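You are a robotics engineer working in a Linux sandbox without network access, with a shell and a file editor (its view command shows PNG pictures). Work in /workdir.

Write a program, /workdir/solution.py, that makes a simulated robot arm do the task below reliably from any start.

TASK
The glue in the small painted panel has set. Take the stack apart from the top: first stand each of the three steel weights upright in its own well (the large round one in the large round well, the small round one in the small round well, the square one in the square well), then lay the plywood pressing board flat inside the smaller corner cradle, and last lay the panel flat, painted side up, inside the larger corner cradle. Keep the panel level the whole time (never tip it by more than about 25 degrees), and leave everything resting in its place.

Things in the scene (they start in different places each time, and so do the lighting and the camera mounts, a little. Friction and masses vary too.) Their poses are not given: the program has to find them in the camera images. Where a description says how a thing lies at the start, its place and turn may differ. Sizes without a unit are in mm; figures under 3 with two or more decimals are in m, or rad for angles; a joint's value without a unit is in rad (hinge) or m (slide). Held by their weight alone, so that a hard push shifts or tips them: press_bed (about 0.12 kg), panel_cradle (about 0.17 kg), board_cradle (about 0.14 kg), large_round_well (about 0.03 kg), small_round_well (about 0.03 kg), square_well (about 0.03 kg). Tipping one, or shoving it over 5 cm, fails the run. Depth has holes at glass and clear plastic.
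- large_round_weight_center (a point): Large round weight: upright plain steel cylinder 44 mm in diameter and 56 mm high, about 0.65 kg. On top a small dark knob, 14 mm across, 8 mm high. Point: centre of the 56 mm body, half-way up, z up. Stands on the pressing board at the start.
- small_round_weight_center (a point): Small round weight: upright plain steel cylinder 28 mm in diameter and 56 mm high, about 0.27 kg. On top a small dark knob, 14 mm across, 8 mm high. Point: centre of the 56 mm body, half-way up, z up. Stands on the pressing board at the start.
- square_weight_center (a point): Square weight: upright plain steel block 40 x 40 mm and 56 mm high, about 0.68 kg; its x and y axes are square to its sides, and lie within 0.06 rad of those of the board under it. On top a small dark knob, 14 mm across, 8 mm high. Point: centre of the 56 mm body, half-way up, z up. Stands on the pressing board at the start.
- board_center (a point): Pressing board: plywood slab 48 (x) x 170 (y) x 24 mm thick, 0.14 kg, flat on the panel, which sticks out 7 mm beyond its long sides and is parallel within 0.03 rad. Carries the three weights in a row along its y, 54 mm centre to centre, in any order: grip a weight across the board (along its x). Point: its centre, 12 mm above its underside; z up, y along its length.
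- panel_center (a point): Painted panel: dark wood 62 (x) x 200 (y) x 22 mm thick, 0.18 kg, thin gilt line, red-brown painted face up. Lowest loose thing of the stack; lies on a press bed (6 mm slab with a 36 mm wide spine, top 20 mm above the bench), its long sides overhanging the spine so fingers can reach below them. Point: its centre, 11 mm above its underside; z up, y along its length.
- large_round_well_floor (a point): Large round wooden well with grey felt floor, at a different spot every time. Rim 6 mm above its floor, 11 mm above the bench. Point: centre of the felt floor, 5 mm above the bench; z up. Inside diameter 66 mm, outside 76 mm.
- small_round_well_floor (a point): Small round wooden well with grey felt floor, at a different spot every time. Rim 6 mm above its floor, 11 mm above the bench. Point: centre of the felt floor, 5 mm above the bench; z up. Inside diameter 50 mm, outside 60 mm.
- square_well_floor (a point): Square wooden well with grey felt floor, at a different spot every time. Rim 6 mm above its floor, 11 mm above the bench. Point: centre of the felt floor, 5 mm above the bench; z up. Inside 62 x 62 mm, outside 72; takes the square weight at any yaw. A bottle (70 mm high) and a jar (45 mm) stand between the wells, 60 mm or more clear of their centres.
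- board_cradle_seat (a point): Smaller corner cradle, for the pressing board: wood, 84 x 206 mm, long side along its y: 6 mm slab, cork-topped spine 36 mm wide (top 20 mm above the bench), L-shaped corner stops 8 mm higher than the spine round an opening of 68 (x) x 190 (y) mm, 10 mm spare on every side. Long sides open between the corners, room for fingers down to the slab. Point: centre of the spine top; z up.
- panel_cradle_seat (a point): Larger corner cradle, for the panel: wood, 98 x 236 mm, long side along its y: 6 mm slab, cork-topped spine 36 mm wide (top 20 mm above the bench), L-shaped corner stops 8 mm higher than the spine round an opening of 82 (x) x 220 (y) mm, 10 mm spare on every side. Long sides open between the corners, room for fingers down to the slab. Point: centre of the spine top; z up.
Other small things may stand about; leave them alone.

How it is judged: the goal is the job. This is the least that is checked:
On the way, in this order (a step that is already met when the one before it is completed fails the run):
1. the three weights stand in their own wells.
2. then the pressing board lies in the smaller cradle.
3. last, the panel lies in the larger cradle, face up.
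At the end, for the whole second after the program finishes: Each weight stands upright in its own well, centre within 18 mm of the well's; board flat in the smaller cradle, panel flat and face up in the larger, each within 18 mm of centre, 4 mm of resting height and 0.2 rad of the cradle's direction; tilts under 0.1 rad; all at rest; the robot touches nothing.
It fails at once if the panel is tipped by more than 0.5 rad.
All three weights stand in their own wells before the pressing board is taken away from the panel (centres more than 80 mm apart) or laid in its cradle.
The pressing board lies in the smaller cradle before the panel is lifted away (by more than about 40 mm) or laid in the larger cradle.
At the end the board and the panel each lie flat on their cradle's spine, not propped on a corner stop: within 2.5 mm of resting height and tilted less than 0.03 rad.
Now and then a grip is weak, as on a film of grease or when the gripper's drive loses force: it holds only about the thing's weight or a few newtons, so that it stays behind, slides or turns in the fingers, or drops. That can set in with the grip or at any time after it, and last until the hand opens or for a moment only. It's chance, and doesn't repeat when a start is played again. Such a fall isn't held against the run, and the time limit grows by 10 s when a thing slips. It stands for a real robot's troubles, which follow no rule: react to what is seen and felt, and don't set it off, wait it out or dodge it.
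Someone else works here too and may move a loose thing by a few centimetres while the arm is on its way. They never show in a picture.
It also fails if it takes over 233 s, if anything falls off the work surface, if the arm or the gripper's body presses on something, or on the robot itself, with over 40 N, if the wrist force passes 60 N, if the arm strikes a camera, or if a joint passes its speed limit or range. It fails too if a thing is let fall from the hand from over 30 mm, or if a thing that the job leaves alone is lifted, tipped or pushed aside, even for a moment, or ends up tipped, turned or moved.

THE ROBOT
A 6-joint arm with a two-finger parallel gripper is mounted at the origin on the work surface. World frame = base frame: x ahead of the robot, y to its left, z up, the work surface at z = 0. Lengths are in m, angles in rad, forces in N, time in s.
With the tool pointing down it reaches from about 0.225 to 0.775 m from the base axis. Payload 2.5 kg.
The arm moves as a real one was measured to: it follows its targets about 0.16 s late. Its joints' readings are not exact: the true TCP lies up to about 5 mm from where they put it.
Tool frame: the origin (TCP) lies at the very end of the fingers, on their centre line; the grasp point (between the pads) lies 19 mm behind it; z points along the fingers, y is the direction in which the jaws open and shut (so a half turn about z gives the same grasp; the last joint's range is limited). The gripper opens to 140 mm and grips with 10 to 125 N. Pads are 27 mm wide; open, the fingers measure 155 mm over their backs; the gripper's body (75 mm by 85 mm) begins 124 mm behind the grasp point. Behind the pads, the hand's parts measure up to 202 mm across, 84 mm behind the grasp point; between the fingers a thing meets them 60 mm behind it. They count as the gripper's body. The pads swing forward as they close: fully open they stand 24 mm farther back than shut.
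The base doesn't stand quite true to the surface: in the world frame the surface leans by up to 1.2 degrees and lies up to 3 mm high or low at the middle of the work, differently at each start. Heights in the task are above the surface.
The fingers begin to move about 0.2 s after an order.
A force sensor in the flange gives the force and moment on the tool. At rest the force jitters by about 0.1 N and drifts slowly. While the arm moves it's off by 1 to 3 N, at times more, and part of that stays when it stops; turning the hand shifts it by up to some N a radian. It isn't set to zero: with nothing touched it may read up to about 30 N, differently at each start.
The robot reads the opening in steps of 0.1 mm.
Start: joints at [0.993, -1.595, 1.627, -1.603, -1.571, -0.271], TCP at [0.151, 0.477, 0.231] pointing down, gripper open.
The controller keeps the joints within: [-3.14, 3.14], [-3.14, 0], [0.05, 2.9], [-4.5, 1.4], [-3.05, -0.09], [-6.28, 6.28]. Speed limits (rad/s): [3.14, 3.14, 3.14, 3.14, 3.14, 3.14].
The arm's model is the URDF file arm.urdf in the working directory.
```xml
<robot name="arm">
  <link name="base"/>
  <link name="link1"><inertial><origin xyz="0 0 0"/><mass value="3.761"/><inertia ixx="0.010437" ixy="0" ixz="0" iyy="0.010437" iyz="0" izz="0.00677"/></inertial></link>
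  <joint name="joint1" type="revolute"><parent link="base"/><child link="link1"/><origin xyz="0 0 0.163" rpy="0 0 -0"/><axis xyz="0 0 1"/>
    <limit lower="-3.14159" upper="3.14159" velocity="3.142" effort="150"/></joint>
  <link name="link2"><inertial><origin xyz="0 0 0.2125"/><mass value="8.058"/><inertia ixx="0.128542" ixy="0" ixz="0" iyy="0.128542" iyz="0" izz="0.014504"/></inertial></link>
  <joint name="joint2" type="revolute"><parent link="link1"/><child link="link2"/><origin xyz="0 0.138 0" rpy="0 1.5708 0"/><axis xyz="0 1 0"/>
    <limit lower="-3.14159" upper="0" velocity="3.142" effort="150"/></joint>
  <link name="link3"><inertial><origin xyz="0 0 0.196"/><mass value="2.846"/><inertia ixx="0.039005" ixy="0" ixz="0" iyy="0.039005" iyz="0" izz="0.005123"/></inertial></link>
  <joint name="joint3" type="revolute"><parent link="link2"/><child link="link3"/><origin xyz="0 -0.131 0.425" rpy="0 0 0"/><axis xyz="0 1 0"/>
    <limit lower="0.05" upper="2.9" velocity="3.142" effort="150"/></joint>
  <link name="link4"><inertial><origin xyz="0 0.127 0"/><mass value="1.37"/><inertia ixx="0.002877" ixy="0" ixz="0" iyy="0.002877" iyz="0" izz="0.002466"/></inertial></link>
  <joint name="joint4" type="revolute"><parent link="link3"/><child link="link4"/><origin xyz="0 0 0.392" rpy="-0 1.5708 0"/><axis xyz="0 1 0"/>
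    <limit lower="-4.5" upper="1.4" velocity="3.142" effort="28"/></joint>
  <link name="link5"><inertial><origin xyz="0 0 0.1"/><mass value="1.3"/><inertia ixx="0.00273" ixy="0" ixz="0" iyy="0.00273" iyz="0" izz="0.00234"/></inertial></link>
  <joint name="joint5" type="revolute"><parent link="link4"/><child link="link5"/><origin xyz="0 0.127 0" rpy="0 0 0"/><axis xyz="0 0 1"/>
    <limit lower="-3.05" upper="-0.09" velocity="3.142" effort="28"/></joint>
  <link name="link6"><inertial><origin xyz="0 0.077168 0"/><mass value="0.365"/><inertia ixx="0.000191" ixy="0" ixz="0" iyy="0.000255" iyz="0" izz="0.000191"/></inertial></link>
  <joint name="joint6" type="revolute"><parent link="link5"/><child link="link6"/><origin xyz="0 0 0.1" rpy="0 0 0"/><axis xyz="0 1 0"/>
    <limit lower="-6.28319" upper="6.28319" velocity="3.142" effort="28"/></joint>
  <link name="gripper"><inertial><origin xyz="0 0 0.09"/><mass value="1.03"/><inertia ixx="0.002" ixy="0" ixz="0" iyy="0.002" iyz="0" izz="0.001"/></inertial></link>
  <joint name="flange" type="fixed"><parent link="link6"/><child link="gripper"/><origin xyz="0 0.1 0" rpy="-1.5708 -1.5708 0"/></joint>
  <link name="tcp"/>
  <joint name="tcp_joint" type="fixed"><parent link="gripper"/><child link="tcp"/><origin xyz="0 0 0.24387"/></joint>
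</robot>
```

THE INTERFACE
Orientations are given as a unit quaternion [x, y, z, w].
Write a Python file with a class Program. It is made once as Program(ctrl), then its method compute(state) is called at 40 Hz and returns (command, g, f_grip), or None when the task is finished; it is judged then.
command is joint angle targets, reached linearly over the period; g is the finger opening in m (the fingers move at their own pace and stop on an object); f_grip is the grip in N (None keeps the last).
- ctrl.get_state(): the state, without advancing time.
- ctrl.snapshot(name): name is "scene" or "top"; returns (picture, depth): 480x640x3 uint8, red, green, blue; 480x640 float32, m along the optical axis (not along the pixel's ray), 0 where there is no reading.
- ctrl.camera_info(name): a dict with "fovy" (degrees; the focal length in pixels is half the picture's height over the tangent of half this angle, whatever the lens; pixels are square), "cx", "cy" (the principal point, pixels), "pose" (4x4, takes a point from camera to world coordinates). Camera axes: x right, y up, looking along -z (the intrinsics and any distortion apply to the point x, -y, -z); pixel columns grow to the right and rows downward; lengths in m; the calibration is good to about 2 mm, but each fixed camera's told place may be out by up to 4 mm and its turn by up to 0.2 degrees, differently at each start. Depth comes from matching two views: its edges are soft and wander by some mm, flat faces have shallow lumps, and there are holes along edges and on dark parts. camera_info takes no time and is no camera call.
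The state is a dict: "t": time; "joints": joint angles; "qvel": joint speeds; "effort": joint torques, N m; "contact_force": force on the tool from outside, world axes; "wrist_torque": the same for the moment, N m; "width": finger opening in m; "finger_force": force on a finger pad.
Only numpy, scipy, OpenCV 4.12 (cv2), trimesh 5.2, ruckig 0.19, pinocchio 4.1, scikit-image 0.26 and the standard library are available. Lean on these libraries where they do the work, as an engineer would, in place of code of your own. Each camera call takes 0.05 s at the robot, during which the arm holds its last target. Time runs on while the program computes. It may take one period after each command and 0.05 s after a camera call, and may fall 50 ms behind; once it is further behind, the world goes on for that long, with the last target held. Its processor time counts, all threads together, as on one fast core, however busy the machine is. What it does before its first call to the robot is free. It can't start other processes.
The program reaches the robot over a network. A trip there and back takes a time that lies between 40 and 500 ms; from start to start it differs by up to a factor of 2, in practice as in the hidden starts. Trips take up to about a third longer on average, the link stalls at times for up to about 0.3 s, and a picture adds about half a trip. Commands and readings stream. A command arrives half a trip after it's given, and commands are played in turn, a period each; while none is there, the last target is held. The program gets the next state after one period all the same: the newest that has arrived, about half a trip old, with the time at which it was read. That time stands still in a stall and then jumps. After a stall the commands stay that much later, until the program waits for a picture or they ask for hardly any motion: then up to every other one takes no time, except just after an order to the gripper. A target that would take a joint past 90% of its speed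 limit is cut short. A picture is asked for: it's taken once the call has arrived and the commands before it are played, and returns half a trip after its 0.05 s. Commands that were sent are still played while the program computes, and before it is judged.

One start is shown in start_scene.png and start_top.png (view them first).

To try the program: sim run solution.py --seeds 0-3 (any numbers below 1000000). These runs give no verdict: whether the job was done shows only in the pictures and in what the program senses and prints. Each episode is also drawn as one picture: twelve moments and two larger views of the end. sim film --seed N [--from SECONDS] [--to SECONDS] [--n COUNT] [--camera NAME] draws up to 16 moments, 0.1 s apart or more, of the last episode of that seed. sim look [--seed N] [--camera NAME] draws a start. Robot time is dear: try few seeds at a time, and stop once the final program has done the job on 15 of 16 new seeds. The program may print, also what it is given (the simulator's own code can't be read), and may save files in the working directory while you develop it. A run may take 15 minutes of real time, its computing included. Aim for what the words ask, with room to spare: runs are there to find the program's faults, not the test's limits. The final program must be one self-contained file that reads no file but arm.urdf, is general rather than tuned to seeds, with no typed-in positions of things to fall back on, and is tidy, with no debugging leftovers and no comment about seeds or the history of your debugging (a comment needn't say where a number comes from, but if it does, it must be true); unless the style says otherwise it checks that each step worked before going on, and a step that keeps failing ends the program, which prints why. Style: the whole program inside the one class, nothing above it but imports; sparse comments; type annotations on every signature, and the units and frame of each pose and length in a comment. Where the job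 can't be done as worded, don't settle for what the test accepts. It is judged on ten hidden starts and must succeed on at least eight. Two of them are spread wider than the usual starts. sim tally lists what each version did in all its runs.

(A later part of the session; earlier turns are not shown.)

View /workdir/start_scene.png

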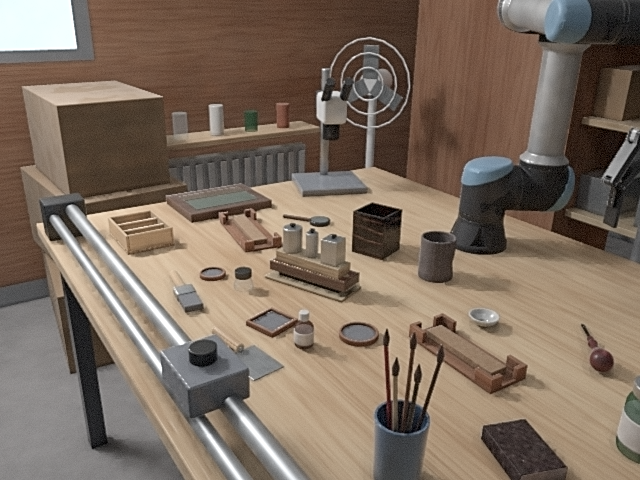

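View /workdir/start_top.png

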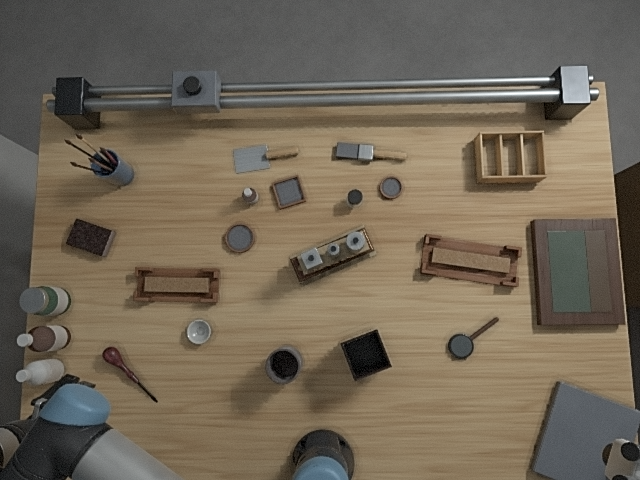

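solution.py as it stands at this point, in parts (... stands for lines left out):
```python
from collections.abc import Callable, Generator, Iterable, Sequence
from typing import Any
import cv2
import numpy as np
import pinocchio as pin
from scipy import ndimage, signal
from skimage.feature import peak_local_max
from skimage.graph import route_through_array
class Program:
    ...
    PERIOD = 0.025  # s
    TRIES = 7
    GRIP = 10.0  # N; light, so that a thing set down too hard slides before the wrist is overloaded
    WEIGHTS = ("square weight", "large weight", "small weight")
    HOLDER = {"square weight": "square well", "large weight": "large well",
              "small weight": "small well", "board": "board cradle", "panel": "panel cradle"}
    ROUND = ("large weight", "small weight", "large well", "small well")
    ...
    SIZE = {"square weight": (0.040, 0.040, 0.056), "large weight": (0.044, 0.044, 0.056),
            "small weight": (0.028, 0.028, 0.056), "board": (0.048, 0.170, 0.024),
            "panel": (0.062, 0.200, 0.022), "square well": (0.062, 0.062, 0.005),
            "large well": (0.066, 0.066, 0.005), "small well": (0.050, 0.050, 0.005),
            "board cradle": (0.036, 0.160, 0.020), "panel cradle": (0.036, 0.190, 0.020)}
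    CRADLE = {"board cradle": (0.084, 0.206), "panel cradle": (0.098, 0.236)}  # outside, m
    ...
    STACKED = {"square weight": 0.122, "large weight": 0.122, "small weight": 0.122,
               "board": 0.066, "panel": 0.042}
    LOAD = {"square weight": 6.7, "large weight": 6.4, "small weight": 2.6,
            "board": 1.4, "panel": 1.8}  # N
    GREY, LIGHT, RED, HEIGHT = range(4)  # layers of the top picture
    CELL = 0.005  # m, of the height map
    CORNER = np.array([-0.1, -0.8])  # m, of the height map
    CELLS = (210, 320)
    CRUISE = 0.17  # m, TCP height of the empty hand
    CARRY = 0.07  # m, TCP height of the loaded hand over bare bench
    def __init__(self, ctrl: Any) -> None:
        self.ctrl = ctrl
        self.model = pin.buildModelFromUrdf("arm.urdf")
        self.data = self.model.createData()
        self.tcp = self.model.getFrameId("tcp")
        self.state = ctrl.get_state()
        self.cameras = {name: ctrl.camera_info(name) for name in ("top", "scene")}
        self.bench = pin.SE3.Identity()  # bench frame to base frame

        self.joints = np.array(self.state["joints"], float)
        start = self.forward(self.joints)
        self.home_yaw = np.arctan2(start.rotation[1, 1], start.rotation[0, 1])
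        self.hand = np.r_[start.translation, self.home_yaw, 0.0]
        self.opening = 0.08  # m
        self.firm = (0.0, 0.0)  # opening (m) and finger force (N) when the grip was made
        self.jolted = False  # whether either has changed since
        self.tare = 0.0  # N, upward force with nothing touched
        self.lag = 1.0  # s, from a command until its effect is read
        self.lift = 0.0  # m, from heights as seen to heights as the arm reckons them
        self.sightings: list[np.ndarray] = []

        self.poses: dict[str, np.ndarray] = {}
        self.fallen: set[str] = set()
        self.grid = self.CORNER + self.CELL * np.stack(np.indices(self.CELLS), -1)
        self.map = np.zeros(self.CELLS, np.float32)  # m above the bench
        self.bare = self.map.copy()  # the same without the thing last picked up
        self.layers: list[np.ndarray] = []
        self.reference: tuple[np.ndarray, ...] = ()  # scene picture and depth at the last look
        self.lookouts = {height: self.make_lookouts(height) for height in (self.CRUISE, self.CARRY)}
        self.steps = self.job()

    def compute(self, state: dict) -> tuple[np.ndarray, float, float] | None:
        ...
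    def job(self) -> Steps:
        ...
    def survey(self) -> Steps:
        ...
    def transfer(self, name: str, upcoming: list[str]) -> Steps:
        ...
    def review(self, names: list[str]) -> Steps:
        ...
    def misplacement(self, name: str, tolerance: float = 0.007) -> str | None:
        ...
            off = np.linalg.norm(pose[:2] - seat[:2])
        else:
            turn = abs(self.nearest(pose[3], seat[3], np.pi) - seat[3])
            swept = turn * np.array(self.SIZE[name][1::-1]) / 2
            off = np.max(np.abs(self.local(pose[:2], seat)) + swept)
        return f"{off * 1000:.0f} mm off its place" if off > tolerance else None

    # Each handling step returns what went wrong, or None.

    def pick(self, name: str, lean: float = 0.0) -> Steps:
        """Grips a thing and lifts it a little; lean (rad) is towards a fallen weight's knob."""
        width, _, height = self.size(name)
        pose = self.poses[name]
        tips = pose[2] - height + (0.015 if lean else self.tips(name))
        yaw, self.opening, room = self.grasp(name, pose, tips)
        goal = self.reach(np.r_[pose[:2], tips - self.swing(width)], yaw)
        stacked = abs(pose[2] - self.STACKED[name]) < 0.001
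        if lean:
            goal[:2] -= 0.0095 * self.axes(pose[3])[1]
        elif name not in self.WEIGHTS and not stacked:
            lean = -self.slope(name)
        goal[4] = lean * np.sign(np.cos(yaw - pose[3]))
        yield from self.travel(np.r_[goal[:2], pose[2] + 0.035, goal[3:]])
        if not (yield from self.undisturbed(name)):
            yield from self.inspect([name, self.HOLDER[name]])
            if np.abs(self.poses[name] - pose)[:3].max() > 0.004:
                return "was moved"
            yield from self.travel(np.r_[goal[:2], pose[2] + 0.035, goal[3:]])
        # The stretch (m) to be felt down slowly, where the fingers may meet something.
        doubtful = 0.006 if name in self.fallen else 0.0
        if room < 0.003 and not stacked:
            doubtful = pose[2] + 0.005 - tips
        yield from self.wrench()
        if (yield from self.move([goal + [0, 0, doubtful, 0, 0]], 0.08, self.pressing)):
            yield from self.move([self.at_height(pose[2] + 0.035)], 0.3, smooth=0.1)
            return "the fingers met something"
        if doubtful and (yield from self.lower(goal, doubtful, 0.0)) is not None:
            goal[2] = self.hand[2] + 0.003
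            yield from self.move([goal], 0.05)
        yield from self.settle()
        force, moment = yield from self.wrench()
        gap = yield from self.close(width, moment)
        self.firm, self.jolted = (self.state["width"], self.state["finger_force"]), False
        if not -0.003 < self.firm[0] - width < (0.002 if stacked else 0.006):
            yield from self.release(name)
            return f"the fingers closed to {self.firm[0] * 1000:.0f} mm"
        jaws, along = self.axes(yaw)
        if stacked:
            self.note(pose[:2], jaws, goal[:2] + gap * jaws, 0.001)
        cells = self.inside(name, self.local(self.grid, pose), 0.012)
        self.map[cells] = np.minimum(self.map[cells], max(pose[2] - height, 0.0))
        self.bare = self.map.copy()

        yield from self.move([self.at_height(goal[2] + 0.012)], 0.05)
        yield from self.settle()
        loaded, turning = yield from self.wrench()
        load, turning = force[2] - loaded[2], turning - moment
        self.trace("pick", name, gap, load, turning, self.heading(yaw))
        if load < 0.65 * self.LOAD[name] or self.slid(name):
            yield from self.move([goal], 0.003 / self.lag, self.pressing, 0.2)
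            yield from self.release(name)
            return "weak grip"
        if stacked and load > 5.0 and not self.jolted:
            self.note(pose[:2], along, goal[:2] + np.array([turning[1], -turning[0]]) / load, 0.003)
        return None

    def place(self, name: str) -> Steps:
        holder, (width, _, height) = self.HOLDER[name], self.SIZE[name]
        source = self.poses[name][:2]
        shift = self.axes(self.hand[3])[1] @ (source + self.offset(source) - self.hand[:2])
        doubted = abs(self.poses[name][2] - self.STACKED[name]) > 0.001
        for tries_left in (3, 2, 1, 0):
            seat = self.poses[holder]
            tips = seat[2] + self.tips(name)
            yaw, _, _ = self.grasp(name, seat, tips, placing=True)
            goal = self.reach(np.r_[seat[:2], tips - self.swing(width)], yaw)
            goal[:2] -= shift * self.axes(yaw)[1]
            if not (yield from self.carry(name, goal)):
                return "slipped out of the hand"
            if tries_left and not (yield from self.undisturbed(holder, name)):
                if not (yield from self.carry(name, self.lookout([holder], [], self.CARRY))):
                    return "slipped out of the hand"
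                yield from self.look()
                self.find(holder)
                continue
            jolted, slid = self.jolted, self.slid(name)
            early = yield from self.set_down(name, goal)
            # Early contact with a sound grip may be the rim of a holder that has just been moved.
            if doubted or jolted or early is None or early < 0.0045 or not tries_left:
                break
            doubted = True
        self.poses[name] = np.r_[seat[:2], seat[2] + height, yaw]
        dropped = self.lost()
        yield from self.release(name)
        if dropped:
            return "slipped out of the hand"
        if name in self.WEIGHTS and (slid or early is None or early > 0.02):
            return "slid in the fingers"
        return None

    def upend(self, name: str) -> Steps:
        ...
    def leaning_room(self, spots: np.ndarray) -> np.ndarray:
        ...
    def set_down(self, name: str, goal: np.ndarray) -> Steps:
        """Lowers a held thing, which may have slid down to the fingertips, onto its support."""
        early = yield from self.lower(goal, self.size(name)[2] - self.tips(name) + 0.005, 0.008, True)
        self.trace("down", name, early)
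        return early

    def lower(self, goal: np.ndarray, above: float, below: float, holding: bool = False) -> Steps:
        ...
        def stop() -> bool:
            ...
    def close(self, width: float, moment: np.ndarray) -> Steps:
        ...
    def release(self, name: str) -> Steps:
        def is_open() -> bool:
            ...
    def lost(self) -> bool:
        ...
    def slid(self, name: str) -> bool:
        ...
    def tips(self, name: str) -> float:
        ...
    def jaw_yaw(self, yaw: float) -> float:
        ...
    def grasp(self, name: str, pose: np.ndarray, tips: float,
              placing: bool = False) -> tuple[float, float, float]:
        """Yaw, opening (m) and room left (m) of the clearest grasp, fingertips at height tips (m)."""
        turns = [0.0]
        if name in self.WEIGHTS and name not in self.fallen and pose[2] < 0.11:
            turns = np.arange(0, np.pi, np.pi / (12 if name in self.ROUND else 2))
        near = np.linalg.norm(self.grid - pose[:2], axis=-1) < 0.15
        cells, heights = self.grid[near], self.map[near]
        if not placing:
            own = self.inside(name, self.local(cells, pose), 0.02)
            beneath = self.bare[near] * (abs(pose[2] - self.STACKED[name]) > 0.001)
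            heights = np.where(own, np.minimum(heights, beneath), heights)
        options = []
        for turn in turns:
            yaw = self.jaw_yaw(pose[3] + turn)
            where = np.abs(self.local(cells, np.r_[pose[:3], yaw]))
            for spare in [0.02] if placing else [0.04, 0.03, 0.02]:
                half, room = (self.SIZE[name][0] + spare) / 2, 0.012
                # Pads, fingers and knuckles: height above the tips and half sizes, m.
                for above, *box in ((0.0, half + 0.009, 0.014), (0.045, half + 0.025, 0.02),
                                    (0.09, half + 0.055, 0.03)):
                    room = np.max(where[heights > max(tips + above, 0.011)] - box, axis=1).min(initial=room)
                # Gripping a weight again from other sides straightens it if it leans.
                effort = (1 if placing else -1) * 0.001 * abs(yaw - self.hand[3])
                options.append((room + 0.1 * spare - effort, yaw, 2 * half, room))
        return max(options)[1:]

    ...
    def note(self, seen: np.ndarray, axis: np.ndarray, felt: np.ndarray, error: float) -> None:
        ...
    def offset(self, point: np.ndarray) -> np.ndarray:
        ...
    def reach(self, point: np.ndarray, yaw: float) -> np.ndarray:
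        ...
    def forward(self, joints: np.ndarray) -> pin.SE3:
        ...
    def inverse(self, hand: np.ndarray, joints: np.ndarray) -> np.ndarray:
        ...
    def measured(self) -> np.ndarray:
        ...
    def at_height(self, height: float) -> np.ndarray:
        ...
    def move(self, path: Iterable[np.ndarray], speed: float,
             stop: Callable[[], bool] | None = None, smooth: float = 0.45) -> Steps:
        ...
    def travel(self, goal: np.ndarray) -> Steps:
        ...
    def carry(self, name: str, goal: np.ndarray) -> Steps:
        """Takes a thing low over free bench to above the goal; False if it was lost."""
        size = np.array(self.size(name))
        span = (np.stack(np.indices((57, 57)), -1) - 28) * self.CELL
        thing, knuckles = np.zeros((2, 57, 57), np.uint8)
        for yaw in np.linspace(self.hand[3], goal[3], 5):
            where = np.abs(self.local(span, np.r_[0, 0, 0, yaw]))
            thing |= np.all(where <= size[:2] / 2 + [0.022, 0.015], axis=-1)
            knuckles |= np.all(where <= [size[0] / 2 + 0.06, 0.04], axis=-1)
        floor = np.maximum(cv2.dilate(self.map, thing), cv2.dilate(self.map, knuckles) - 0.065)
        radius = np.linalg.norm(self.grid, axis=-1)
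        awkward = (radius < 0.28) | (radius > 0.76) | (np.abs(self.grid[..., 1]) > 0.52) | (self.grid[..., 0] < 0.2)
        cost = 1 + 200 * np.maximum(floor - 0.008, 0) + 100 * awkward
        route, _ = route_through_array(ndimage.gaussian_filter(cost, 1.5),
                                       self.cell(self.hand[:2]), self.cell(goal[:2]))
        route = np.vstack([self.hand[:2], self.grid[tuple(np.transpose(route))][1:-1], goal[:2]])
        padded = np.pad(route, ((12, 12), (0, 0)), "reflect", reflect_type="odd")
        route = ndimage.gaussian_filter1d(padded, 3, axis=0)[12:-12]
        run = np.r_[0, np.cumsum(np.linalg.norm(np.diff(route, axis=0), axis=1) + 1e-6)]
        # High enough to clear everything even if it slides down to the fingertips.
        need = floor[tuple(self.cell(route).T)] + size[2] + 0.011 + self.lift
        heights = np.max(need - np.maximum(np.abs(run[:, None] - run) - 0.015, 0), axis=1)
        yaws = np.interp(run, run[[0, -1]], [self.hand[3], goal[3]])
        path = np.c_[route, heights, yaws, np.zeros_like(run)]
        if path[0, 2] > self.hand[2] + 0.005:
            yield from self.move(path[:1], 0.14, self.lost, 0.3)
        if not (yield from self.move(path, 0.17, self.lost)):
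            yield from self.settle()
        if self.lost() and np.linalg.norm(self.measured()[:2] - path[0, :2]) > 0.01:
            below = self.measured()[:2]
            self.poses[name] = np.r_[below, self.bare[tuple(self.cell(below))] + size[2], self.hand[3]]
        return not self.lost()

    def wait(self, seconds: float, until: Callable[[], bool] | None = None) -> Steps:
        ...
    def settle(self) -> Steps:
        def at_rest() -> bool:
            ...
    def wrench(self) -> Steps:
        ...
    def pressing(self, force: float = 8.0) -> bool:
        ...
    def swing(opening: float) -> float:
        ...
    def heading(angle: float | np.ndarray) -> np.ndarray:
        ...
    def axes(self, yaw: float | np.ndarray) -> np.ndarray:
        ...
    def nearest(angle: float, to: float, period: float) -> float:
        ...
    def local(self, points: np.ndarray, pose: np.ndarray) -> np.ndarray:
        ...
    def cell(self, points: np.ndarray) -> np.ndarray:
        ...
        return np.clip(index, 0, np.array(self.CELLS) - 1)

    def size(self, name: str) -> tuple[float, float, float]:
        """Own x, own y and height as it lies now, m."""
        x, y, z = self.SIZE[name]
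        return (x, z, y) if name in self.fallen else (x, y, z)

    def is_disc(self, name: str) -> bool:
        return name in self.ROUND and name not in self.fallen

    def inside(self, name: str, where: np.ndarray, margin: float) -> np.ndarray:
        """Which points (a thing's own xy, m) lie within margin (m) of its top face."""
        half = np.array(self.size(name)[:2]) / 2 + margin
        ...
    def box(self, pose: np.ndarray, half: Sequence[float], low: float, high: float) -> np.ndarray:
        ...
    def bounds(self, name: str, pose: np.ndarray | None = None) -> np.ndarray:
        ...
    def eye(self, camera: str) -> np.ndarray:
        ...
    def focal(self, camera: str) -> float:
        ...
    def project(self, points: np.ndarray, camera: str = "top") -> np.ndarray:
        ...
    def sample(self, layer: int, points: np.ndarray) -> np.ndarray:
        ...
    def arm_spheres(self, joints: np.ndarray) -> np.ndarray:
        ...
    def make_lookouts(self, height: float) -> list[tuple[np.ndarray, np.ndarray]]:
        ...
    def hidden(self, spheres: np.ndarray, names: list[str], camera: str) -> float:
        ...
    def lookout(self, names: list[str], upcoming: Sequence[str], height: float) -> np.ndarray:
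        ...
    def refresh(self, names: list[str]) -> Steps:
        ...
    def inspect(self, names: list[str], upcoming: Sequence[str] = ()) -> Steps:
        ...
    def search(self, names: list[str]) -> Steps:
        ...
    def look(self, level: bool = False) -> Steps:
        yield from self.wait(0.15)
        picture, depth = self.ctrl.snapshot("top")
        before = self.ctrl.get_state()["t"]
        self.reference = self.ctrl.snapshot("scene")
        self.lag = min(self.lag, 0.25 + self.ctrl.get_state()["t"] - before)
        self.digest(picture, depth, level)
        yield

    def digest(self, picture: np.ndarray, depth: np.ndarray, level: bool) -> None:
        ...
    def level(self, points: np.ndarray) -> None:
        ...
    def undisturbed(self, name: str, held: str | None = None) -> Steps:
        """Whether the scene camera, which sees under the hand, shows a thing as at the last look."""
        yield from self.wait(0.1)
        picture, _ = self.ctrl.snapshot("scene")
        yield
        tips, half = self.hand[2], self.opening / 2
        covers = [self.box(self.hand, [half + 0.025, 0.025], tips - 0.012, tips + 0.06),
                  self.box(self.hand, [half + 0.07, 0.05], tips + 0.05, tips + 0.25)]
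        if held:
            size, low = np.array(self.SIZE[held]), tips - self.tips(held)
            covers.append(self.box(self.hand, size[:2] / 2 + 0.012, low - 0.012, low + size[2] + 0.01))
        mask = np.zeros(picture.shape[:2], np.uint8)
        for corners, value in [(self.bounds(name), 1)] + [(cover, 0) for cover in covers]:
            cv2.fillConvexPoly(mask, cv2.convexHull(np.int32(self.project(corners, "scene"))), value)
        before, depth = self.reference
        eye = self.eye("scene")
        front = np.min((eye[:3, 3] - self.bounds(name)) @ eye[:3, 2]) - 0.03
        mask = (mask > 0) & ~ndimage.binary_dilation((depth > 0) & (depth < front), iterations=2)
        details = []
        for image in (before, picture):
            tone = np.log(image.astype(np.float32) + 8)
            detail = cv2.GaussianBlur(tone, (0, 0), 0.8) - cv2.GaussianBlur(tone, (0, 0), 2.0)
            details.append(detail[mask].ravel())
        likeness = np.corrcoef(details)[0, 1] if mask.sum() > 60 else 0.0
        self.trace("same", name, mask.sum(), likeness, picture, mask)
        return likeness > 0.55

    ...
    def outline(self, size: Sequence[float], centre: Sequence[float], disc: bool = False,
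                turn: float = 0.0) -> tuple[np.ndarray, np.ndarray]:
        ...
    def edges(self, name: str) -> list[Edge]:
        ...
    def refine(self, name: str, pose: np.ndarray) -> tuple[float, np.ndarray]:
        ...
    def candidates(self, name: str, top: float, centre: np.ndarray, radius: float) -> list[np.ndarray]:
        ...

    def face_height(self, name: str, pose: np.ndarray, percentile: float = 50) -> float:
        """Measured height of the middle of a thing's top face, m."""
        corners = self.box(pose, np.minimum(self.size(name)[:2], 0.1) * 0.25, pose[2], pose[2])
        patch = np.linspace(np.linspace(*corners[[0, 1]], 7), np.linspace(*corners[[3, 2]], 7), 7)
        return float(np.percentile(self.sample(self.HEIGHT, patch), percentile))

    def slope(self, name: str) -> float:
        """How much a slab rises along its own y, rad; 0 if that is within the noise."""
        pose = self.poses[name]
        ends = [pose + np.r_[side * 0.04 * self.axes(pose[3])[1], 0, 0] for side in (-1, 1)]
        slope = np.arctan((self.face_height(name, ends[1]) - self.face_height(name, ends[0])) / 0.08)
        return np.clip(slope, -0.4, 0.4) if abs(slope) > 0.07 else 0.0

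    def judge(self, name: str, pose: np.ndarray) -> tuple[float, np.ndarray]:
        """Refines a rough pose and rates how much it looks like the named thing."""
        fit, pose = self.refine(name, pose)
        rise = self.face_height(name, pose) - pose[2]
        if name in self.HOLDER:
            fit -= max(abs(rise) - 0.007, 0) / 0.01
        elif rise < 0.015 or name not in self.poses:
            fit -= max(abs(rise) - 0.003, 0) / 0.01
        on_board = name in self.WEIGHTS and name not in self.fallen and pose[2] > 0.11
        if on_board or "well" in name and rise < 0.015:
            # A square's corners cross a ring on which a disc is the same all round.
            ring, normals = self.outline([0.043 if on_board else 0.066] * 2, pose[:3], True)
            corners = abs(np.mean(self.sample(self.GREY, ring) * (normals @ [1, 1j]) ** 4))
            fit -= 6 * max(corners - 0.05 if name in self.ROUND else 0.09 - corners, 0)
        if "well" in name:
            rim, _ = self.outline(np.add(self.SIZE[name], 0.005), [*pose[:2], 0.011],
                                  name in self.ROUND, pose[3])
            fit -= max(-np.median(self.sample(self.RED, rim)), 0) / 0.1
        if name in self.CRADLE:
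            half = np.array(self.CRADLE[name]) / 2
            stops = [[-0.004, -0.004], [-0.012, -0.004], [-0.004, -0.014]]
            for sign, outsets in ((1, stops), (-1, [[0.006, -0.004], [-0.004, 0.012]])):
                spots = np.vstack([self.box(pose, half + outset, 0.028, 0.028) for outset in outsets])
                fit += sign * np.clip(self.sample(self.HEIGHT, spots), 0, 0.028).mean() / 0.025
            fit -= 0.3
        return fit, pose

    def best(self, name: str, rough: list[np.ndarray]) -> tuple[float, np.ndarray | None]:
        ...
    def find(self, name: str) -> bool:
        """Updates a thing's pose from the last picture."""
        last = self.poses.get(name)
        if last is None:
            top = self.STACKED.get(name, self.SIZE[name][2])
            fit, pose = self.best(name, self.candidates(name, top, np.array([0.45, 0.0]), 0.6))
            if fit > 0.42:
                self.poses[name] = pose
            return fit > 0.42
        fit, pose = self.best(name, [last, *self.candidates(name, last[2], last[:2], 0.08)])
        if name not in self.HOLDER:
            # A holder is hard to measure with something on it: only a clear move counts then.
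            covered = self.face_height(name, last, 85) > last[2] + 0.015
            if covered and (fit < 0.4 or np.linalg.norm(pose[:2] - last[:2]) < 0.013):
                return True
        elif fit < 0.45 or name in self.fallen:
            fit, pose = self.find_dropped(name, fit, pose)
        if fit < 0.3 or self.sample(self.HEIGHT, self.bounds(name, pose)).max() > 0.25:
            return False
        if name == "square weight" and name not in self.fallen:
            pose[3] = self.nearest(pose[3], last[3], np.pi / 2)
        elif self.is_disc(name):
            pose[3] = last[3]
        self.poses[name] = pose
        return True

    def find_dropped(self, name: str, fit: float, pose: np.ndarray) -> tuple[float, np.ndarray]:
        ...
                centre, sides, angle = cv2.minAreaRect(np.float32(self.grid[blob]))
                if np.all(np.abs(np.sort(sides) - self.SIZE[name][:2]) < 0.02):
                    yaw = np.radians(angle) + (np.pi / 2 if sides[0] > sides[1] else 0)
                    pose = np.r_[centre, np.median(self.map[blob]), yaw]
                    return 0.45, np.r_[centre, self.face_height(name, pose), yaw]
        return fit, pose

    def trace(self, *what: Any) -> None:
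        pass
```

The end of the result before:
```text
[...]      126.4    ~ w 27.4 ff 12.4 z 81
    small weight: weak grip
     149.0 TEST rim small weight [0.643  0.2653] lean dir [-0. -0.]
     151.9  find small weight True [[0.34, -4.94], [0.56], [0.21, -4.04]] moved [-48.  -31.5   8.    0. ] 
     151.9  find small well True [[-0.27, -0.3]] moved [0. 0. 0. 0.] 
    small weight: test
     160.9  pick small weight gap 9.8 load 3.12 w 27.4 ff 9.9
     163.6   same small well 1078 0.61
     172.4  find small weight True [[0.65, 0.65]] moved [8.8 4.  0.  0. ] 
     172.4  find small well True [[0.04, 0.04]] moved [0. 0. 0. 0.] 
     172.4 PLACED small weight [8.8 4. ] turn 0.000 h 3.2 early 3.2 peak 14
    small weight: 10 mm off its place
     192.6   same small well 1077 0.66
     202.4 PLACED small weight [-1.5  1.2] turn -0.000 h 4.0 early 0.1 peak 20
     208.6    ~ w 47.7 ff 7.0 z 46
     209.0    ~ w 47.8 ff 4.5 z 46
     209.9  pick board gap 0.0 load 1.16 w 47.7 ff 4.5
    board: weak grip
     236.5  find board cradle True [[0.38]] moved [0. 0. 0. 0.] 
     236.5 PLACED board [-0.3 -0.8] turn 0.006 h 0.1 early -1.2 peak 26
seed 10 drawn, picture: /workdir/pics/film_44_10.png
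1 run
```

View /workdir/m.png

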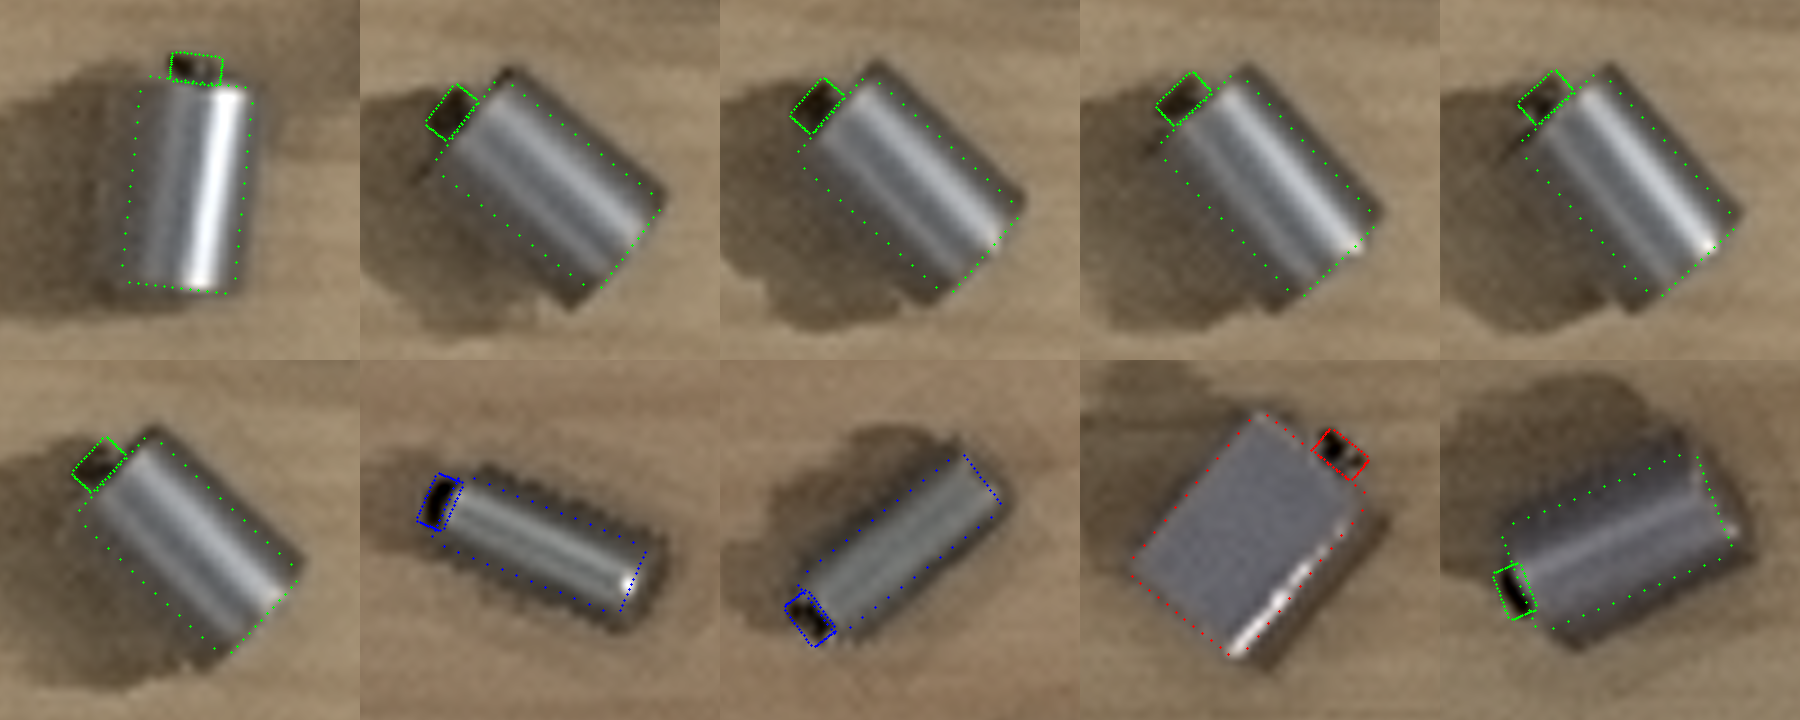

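```bash
cd /workdir; cp solution.py traced.py; python - <<'E'
import re
s=open('solution.py').read()
def R(a,b):
    global s
    assert s.count(a)==1,(a,s.count(a)); s=s.replace(a,b)
R('''        early = yield from self.lower(goal, self.size(name)[2] - self.tips(name) + 0.005, 0.008, True)
        self.trace("down", name, early)
        return early
''','''        slide = self.size(name)[2] - self.tips(name)
        return (yield from self.lower(goal, slide + 0.005, 0.008, holding=True))
''')
R('''        likeness = np.corrcoef(details)[0, 1] if mask.sum() > 60 else 0.0
''','')
R("return likeness > 0.55","return mask.sum() > 60 and np.corrcoef(details)[0, 1] > 0.55")
s=re.sub(r'\n +self\.trace\(.*','',s)
R('''
    def trace(self, *what: Any) -> None:
        pass
''','')
R("self.lag = min(self.lag, 0.25 + self.ctrl.get_state()[\"t\"] - before)","self.trips.append(self.ctrl.get_state()[\"t\"] - before)\n        self.lag = 0.25 + max(np.median(self.trips), 0.15)")
R("        self.lag = 1.0  # s, from a command until its effect is read\n","        self.trips: list[float] = []  # s, that pictures took\n        self.lag = 1.0  # s, a generous guess of the time from a command to reading its effect\n")
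R('''on_board or "well" in name and rise < 0.015:''','''on_board or "well" in name and not self.covered(name, pose):''')
R("        elif rise < 0.015 or name not in self.poses:","        elif not self.covered(name, pose) or name not in self.poses:")
R('''            covered = self.face_height(name, last, 85) > last[2] + 0.015
            if covered and (fit < 0.4 or np.linalg.norm(pose[:2] - last[:2]) < 0.013):
''','''            moved = np.linalg.norm(pose[:2] - last[:2]) > (0.013 if name in self.CRADLE else 0.007)
            if self.covered(name, last) and not (moved and fit > 0.4):
''')
R('''    def slope(''','''    def covered(self, holder: str, pose: np.ndarray) -> bool:
        return self.face_height(holder, pose, 85) > pose[2] + 0.015

    def slope(''')
R("        doubted = abs(self.poses[name][2] - self.STACKED[name]) > 0.001\n","        height_known = self.stacked(name, self.poses[name])\n")
R("if doubted or jolted or early is None or early < 0.0045 or not tries_left:\n                break\n            doubted = True","if not (height_known and tries_left) or jolted or early is None or early < 0.0045:\n                break\n            height_known = False")
R("stacked = abs(pose[2] - self.STACKED[name]) < 0.001","stacked = self.stacked(name, pose)")
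R('''            beneath = self.bare[near] * (abs(pose[2] - self.STACKED[name]) > 0.001)
''','''            beneath = 0.0 if self.stacked(name, pose) else self.bare[near]
''')
R('''    def is_disc(''','''    def stacked(self, name: str, pose: np.ndarray) -> bool:
        return abs(pose[2] - self.STACKED[name]) < 0.001

    def is_disc(''')
R("# Each handling step returns what went wrong, or None.","# Handling. pick, place and upend return why another try is needed, or None.")
R('''        awkward = (radius < 0.28) | (radius > 0.76) | (np.abs(self.grid[..., 1]) > 0.52) | (self.grid[..., 0] < 0.2)
''','''        x, y = np.moveaxis(self.grid, -1, 0)
        awkward = (np.abs(np.hypot(x, y) - 0.52) > 0.24) | (np.abs(y) > 0.52) | (x < 0.2)
''')
R("        radius = np.linalg.norm(self.grid, axis=-1)\n        x, y","        x, y")
R('''        source = self.poses[name][:2]
''','''        source = self.poses[name][:2]
        # The jaws centre a thing only along their axis; shift (m) is its offset across that.
''')
R('''        if lean:
            goal[:2] -=''','''        if lean:
            # The middle of a leaning pad's contact lies this far (m) from the TCP.
            goal[:2] -=''')
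R('''        if stacked and load > 5.0 and not self.jolted:
            self.note(pose[:2], along, goal[:2] + np.array([turning[1], -turning[0]]) / load, 0.003)
''','''        if stacked and load > 5.0 and not self.jolted:
            centre_of_mass = goal[:2] + np.array([turning[1], -turning[0]]) / load
            self.note(pose[:2], along, centre_of_mass, 0.003)
''')
open('solution.py','w').write(s)
E
awk 'length>110{print FILENAME": "FNR": "length}' solution.py; wc -l solution.py; sed -n 70,400p solution.py; python - <<'E'
import ast
t=ast.parse(open('/workdir/solution.py').read())
for n in ast.walk(t):
    if isinstance(n,ast.FunctionDef) and (n.returns is None or any(a.annotation is None and a.arg!='self' for a in n.args.args)): print('unannotated',n.name)
E
sed -i 's/if k==0:p.trace.*/if k==0:pass/' off.py; python off.py | cut -c1-60 | paste - -
```

```text
948 solution.py
        self.sightings: list[np.ndarray] = []

        self.poses: dict[str, np.ndarray] = {}
        self.fallen: set[str] = set()
        self.grid = self.CORNER + self.CELL * np.stack(np.indices(self.CELLS), -1)
        self.map = np.zeros(self.CELLS, np.float32)  # m above the bench
        self.bare = self.map.copy()  # the same without the thing last picked up
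        self.layers: list[np.ndarray] = []
        self.reference: tuple[np.ndarray, ...] = ()  # scene picture and depth at the last look
        self.lookouts = {height: self.make_lookouts(height) for height in (self.CRUISE, self.CARRY)}
        self.steps = self.job()

    def compute(self, state: dict) -> tuple[np.ndarray, float, float] | None:
        self.state = state
        change = np.abs(np.subtract((state["width"], state["finger_force"]), self.firm))
        self.jolted |= bool(np.any(change > (0.0006, 1.5)))
        try:
            next(self.steps)
        except StopIteration:
            return None
        except RuntimeError as why:
            print(f"Stopped: {why}")
            return None
        return self.joints, self.opening, self.GRIP

    # The job

    def job(self) -> Steps:
        yield from self.survey()
        order = list(self.HOLDER)
        for name, after in zip(order, order[1:] + [None]):
            yield from self.transfer(name, [after, self.HOLDER[after]] if after else [])
            if name in (self.WEIGHTS[-1], order[-1]):
                yield from self.review(order[:order.index(name) + 1])
        print("Done: the weights, the board and the panel are in their places.")

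    def survey(self) -> Steps:
        missing = [*self.WEIGHTS, *self.HOLDER.values()]
        yield from self.look(level=True)
        yield from self.search(missing)
        row = np.array([self.poses[name][:2] for name in self.WEIGHTS])
        across = np.linalg.svd(row - row.mean(axis=0))[2][1]
        yaw = np.arctan2(across[1], across[0])
        for name in self.WEIGHTS:
            pose = self.poses[name]
            pose[3] = yaw if name in self.ROUND else self.nearest(pose[3], yaw, np.pi / 2)
        for name in ("board", "panel"):
            self.poses[name] = np.r_[row.mean(axis=0), self.STACKED[name], yaw]

    def transfer(self, name: str, upcoming: list[str]) -> Steps:
        """Moves a thing to its holder, and again until a look shows it there."""
        names = [name, self.HOLDER[name]]
        yield from self.refresh(names)
        for _ in range(self.TRIES):
            if name in self.fallen:
                trouble = yield from self.upend(name)
            else:
                trouble = (yield from self.pick(name)) or (yield from self.place(name))
            released = self.hand.copy()
            yield from self.inspect(names, [] if trouble else upcoming)
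            trouble = trouble or self.misplacement(name)
            if trouble is None:
                self.note(self.poses[name][:2], self.heading(released[3]), released[:2], 0.0012)
                return
            print(f"{name}: {trouble}")
        raise RuntimeError(f"the {name} is not in the {names[1]} after {self.TRIES} tries")

    def review(self, names: list[str]) -> Steps:
        """Checks that things put away earlier are still in place."""
        for name in names:
            yield from self.refresh([name, self.HOLDER[name]])
            trouble = self.misplacement(name, 0.009)
            if trouble:
                print(f"{name}: now {trouble}")
                yield from self.transfer(name, [])

    def misplacement(self, name: str, tolerance: float = 0.007) -> str | None:
        """Why a thing does not count as lying within tolerance (m) of its seat, or None."""
        pose, seat = self.poses[name], self.poses[self.HOLDER[name]]
        if name in self.fallen or abs(pose[2] - seat[2] - self.SIZE[name][2]) > 0.007:
            return "not resting on its seat"
        if name in self.WEIGHTS:
            off = np.linalg.norm(pose[:2] - seat[:2])
        else:
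            turn = abs(self.nearest(pose[3], seat[3], np.pi) - seat[3])
            swept = turn * np.array(self.SIZE[name][1::-1]) / 2
            off = np.max(np.abs(self.local(pose[:2], seat)) + swept)
        return f"{off * 1000:.0f} mm off its place" if off > tolerance else None

    # Handling. pick, place and upend return why another try is needed, or None.

    def pick(self, name: str, lean: float = 0.0) -> Steps:
        """Grips a thing and lifts it a little; lean (rad) is towards a fallen weight's knob."""
        width, _, height = self.size(name)
        pose = self.poses[name]
        tips = pose[2] - height + (0.015 if lean else self.tips(name))
        yaw, self.opening, room = self.grasp(name, pose, tips)
        goal = self.reach(np.r_[pose[:2], tips - self.swing(width)], yaw)
        stacked = self.stacked(name, pose)
        if lean:
            # The middle of a leaning pad's contact lies this far (m) from the TCP.
            goal[:2] -= 0.0095 * self.axes(pose[3])[1]
        elif name not in self.WEIGHTS and not stacked:
            lean = -self.slope(name)
        goal[4] = lean * np.sign(np.cos(yaw - pose[3]))
        yield from self.travel(np.r_[goal[:2], pose[2] + 0.035, goal[3:]])
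        if not (yield from self.undisturbed(name)):
            yield from self.inspect([name, self.HOLDER[name]])
            if np.abs(self.poses[name] - pose)[:3].max() > 0.004:
                return "was moved"
            yield from self.travel(np.r_[goal[:2], pose[2] + 0.035, goal[3:]])
        # The stretch (m) to be felt down slowly, where the fingers may meet something.
        doubtful = 0.006 if name in self.fallen else 0.0
        if room < 0.003 and not stacked:
            doubtful = pose[2] + 0.005 - tips
        yield from self.wrench()
        if (yield from self.move([goal + [0, 0, doubtful, 0, 0]], 0.08, self.pressing)):
            yield from self.move([self.at_height(pose[2] + 0.035)], 0.3, smooth=0.1)
            return "the fingers met something"
        if doubtful and (yield from self.lower(goal, doubtful, 0.0)) is not None:
            goal[2] = self.hand[2] + 0.003
            yield from self.move([goal], 0.05)
        yield from self.settle()
        force, moment = yield from self.wrench()
        gap = yield from self.close(width, moment)
        self.firm, self.jolted = (self.state["width"], self.state["finger_force"]), False
        if not -0.003 < self.firm[0] - width < (0.002 if stacked else 0.006):
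            yield from self.release(name)
            return f"the fingers closed to {self.firm[0] * 1000:.0f} mm"
        jaws, along = self.axes(yaw)
        if stacked:
            self.note(pose[:2], jaws, goal[:2] + gap * jaws, 0.001)
        cells = self.inside(name, self.local(self.grid, pose), 0.012)
        self.map[cells] = np.minimum(self.map[cells], max(pose[2] - height, 0.0))
        self.bare = self.map.copy()

        yield from self.move([self.at_height(goal[2] + 0.012)], 0.05)
        yield from self.settle()
        loaded, turning = yield from self.wrench()
        load, turning = force[2] - loaded[2], turning - moment
        if load < 0.65 * self.LOAD[name] or self.slid(name):
            yield from self.move([goal], 0.003 / self.lag, self.pressing, 0.2)
            yield from self.release(name)
            return "weak grip"
        if stacked and load > 5.0 and not self.jolted:
            centre_of_mass = goal[:2] + np.array([turning[1], -turning[0]]) / load
            self.note(pose[:2], along, centre_of_mass, 0.003)
        return None

    def place(self, name: str) -> Steps:
        holder, (width, _, height) = self.HOLDER[name], self.SIZE[name]
        source = self.poses[name][:2]
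        # The jaws centre a thing only along their axis; shift (m) is its offset across that.
        shift = self.axes(self.hand[3])[1] @ (source + self.offset(source) - self.hand[:2])
        height_known = self.stacked(name, self.poses[name])
        for tries_left in (3, 2, 1, 0):
            seat = self.poses[holder]
            tips = seat[2] + self.tips(name)
            yaw, _, _ = self.grasp(name, seat, tips, placing=True)
            goal = self.reach(np.r_[seat[:2], tips - self.swing(width)], yaw)
            goal[:2] -= shift * self.axes(yaw)[1]
            if not (yield from self.carry(name, goal)):
                return "slipped out of the hand"
            if tries_left and not (yield from self.undisturbed(holder, name)):
                if not (yield from self.carry(name, self.lookout([holder], [], self.CARRY))):
                    return "slipped out of the hand"
                yield from self.look()
                self.find(holder)
                continue
            jolted, slid = self.jolted, self.slid(name)
            early = yield from self.set_down(name, goal)
            # Early contact with a sound grip may be the rim of a holder that has just been moved.
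            if not (height_known and tries_left) or jolted or early is None or early < 0.0045:
                break
            height_known = False
        self.poses[name] = np.r_[seat[:2], seat[2] + height, yaw]
        dropped = self.lost()
        yield from self.release(name)
        if dropped:
            return "slipped out of the hand"
        if name in self.WEIGHTS and (slid or early is None or early > 0.02):
            return "slid in the fingers"
        return None

    def upend(self, name: str) -> Steps:
        """Stands a fallen weight up by turning the hand a quarter turn; first makes room for that."""
        pose, width = self.poses[name], self.SIZE[name][0]
        spots = np.array([np.r_[radius * self.heading(azimuth), width, azimuth + turn]
                          for radius in np.linspace(0.37, 0.65, 15)
                          for azimuth in np.linspace(-0.4, 0.85, 32) for turn in (-0.3, 0.3)])
        ready = self.leaning_room(pose[None])[0] > -0.003 and pose[2] < width + 0.008
        rooms = np.zeros(1) if ready else self.leaning_room(spots)
        if not ready and rooms.max() < 0.003:
            raise RuntimeError(f"no room to stand the {name} up")
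        trouble = yield from self.pick(name, np.pi / 4 if ready else 0.0)
        if trouble:
            return trouble
        if ready:
            goal = np.r_[self.hand[:2], 0.0185 + self.lift, self.hand[3], -self.hand[4]]
            path = [self.at_height(0.06), np.r_[goal[:2], 0.06, goal[3:]]]
            yield from self.move(path, 0.1, self.lost)
            self.fallen.remove(name)
            self.poses[name] = np.r_[pose[:2], self.SIZE[name][2], pose[3]]
        else:
            *spot, _, yaw = spots[np.argmax(rooms - 0.02 * np.linalg.norm(spots[:, :2] - pose[:2], axis=1))]
            yaw = self.jaw_yaw(yaw)
            goal = self.reach(np.r_[spot, self.tips(name) - self.swing(width)], yaw)
            self.poses[name] = np.r_[spot, width, pose[3] + yaw - self.hand[3]]
            yield from self.carry(name, goal)
        if self.lost():
            return "slipped out of the hand"
        yield from self.set_down(name, goal)
        yield from self.release(name)
        return "stood up again" if ready else "fell over; moved to a clear spot"

    def leaning_room(self, spots: np.ndarray) -> np.ndarray:
        """For each pose of a fallen weight, the room (m, capped) for a hand leaning both ways."""
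        tall = (self.bare > 0.011) & (np.linalg.norm(self.grid - [0.45, 0.1], axis=-1) < 0.62)
        cells, heights = self.grid[tall], self.bare[tall]
        wells = np.array([self.poses[self.HOLDER[name]][:2] for name in self.WEIGHTS])
        rooms = []
        for spot in spots:
            radius, azimuth = np.hypot(*spot[:2]), np.arctan2(spot[1], spot[0])
            across, along = np.abs(self.local(cells, spot)).T
            clear = np.maximum(across - 0.05 - 0.4 * np.minimum(along, 0.1), along - heights - 0.035)
            # Elsewhere the leaning wrist is out of reach, or swings over the ends of the bench.
            handy = (0.35 < radius < 0.67 and -0.45 < azimuth < 0.9 and spot[1] < 0.39
                     and abs(np.sin(spot[3] - azimuth)) < 0.5)
            rooms.append(min(clear.min(initial=0.025), np.linalg.norm(wells - spot[:2], axis=1).min() - 0.08)
                         if handy else -1.0)
        return np.array(rooms)

    def set_down(self, name: str, goal: np.ndarray) -> Steps:
        """Lowers a held thing, which may have slid down to the fingertips, onto its support."""
        slide = self.size(name)[2] - self.tips(name)
        return (yield from self.lower(goal, slide + 0.005, 0.008, holding=True))

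    def lower(self, goal: np.ndarray, above: float, below: float, holding: bool = False) -> Steps:
        """Feels down from above (m) to below (m) the goal; returns how far above it contact came, m."""
        def stop() -> bool:
            return self.pressing(5.0) or holding and self.lost()

        yield from self.settle()
        yield from self.wrench()
        # The arm is stiff and its readings late. Only a sound, light grip gives way, allowing speed.
        overrun = 0.01 if holding and not self.jolted else 0.003
        for height, speed in ((above, 0.06), (0.005, overrun / self.lag), (-below, 0.0022 / self.lag)):
            if goal[2] + height < self.hand[2]:
                if (yield from self.move([self.at_height(goal[2] + height)], speed, stop, 0.2)):
                    break
        else:
            yield from self.wait(self.lag, stop)
            if not stop():
                return None
        felt = self.measured()[2]
        yield from self.move([self.at_height(felt)], 0.05, smooth=0.1)
        return felt - goal[2]

    def close(self, width: float, moment: np.ndarray) -> Steps:
        """Grips slowly; returns where the thing stood along the jaws' axis, m."""
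        jaws, gap, shut = self.heading(self.hand[3]), None, width - 0.012
        widths = []
        for _ in range(round(5.0 / self.PERIOD)):
            self.opening = max(shut, self.opening - 0.03 * self.PERIOD)
            yield
            change = self.state["wrist_torque"] @ self.bench.rotation - moment
            push = jaws @ [-change[1], change[0]]
            if gap is None and abs(push) > 0.07:
                gap = np.sign(push) * max(self.state["width"] - width, 0.0) / 2
            widths.append(self.state["width"])
            firm = self.state["finger_force"] > 0.7 * self.GRIP
            if self.opening == shut and np.ptp(widths[-8 if firm else -30:]) < 0.0003:
                break
        return gap or 0.0

    def release(self, name: str) -> Steps:
        def is_open() -> bool:
            return self.state["width"] > self.opening - 0.002

        self.opening = self.SIZE[name][0] + 0.02
        yield from self.wait(3.0, is_open)

    def lost(self) -> bool:
        return self.state["width"] < self.firm[0] - 0.008

    def slid(self, name: str) -> bool:
        """Whether the thing hangs at the very tips of the fingers, or their drive has gone slack."""
        return (self.state["width"] < self.SIZE[name][0] - 0.0018
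                or self.state["finger_force"] < 0.75 * self.GRIP)

    def tips(self, name: str) -> float:
        """Height of the fingertips above the underside of the thing they grip, m."""
        return 0.007 if name in self.fallen else {"board": 0.009, "panel": 0.003}.get(name, 0.017)

    def jaw_yaw(self, yaw: float) -> float:
        """The equivalent yaw that is nearest to the hand's and within the last joint's range."""
        yaw = self.nearest(yaw, self.hand[3], np.pi)
        twist = yaw - self.home_yaw
        return yaw - np.pi * np.sign(twist) if abs(twist) > 3.3 else yaw

    def grasp(self, name: str, pose: np.ndarray, tips: float,
              placing: bool = False) -> tuple[float, float, float]:
        """Yaw, opening (m) and room left (m) of the clearest grasp, fingertips at height tips (m)."""
        turns = [0.0]
        if name in self.WEIGHTS and name not in self.fallen and pose[2] < 0.11:
            turns = np.arange(0, np.pi, np.pi / (12 if name in self.ROUND else 2))
        near = np.linalg.norm(self.grid - pose[:2], axis=-1) < 0.15
        cells, heights = self.grid[near], self.map[near]
        if not placing:
            own = self.inside(name, self.local(cells, pose), 0.02)
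            beneath = 0.0 if self.stacked(name, pose) else self.bare[near]
            heights = np.where(own, np.minimum(heights, beneath), heights)
        options = []
        for turn in turns:
            yaw = self.jaw_yaw(pose[3] + turn)
            where = np.abs(self.local(cells, np.r_[pose[:3], yaw]))
            for spare in [0.02] if placing else [0.04, 0.03, 0.02]:
                half, room = (self.SIZE[name][0] + spare) / 2, 0.012
                # Pads, fingers and knuckles: height above the tips and half sizes, m.
                for above, *box in ((0.0, half + 0.009, 0.014), (0.045, half + 0.025, 0.02),
                                    (0.09, half + 0.055, 0.03)):
                    room = np.max(where[heights > max(tips + above, 0.011)] - box, axis=1).min(initial=room)
                # Gripping a weight again from other sides straightens it if it leans.
                effort = (1 if placing else -1) * 0.001 * abs(yaw - self.hand[3])
                options.append((room + 0.1 * spare - effort, yaw, 2 * half, room))
        return max(options)[1:]

    # Offset between the camera and the arm

    def note(self, seen: np.ndarray, axis: np.ndarray, felt: np.ndarray, error: float) -> None:
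        """Records that, along axis, the arm reckons the point seen (xy, m) to be at felt."""
3017582 0.04 0.46  rep 0.5 [ 51.  54. 106.]	3118129 0.04 0.44  rep 0.3 [ 53.  53. 106.]
3128795 0.04 0.45  rep 0.4 [ 51.  55. 107.]	3152996 0.05 0.47  rep 0.6 [ 53.  54. 107.]
3168420 0.04 0.46  rep 0.4 [ 52.  52. 105.]	3187063 0.05 0.46  rep 0.3 [ 53.  53. 107.]
3247292 0.05 0.45  rep 0.3 [ 52.  54. 107.]	3298854 0.05 0.46  rep 0.8 [ 53.  54. 107.]
3302360 0.05 0.48  rep 0.5 [ 52.  53. 106.]	3335082 0.05 0.48  rep 0.6 [ 52.  55. 107.]
3340034 0.05 0.45  rep 0.7 [ 53.  55. 108.]	3391325 0.05 0.45  rep 0.5 [ 53.  53. 106.]
3524182 0.05 0.46  rep 0.3 [ 53.  54. 107.]	3628770 0.05 0.47  rep 0.3 [ 51.  55. 107.]
3670296 0.05 0.51  rep 0.6 [ 52.  53. 106.]	3695197 0.05 0.52  rep 0.3 [ 53.  55. 108.]
```

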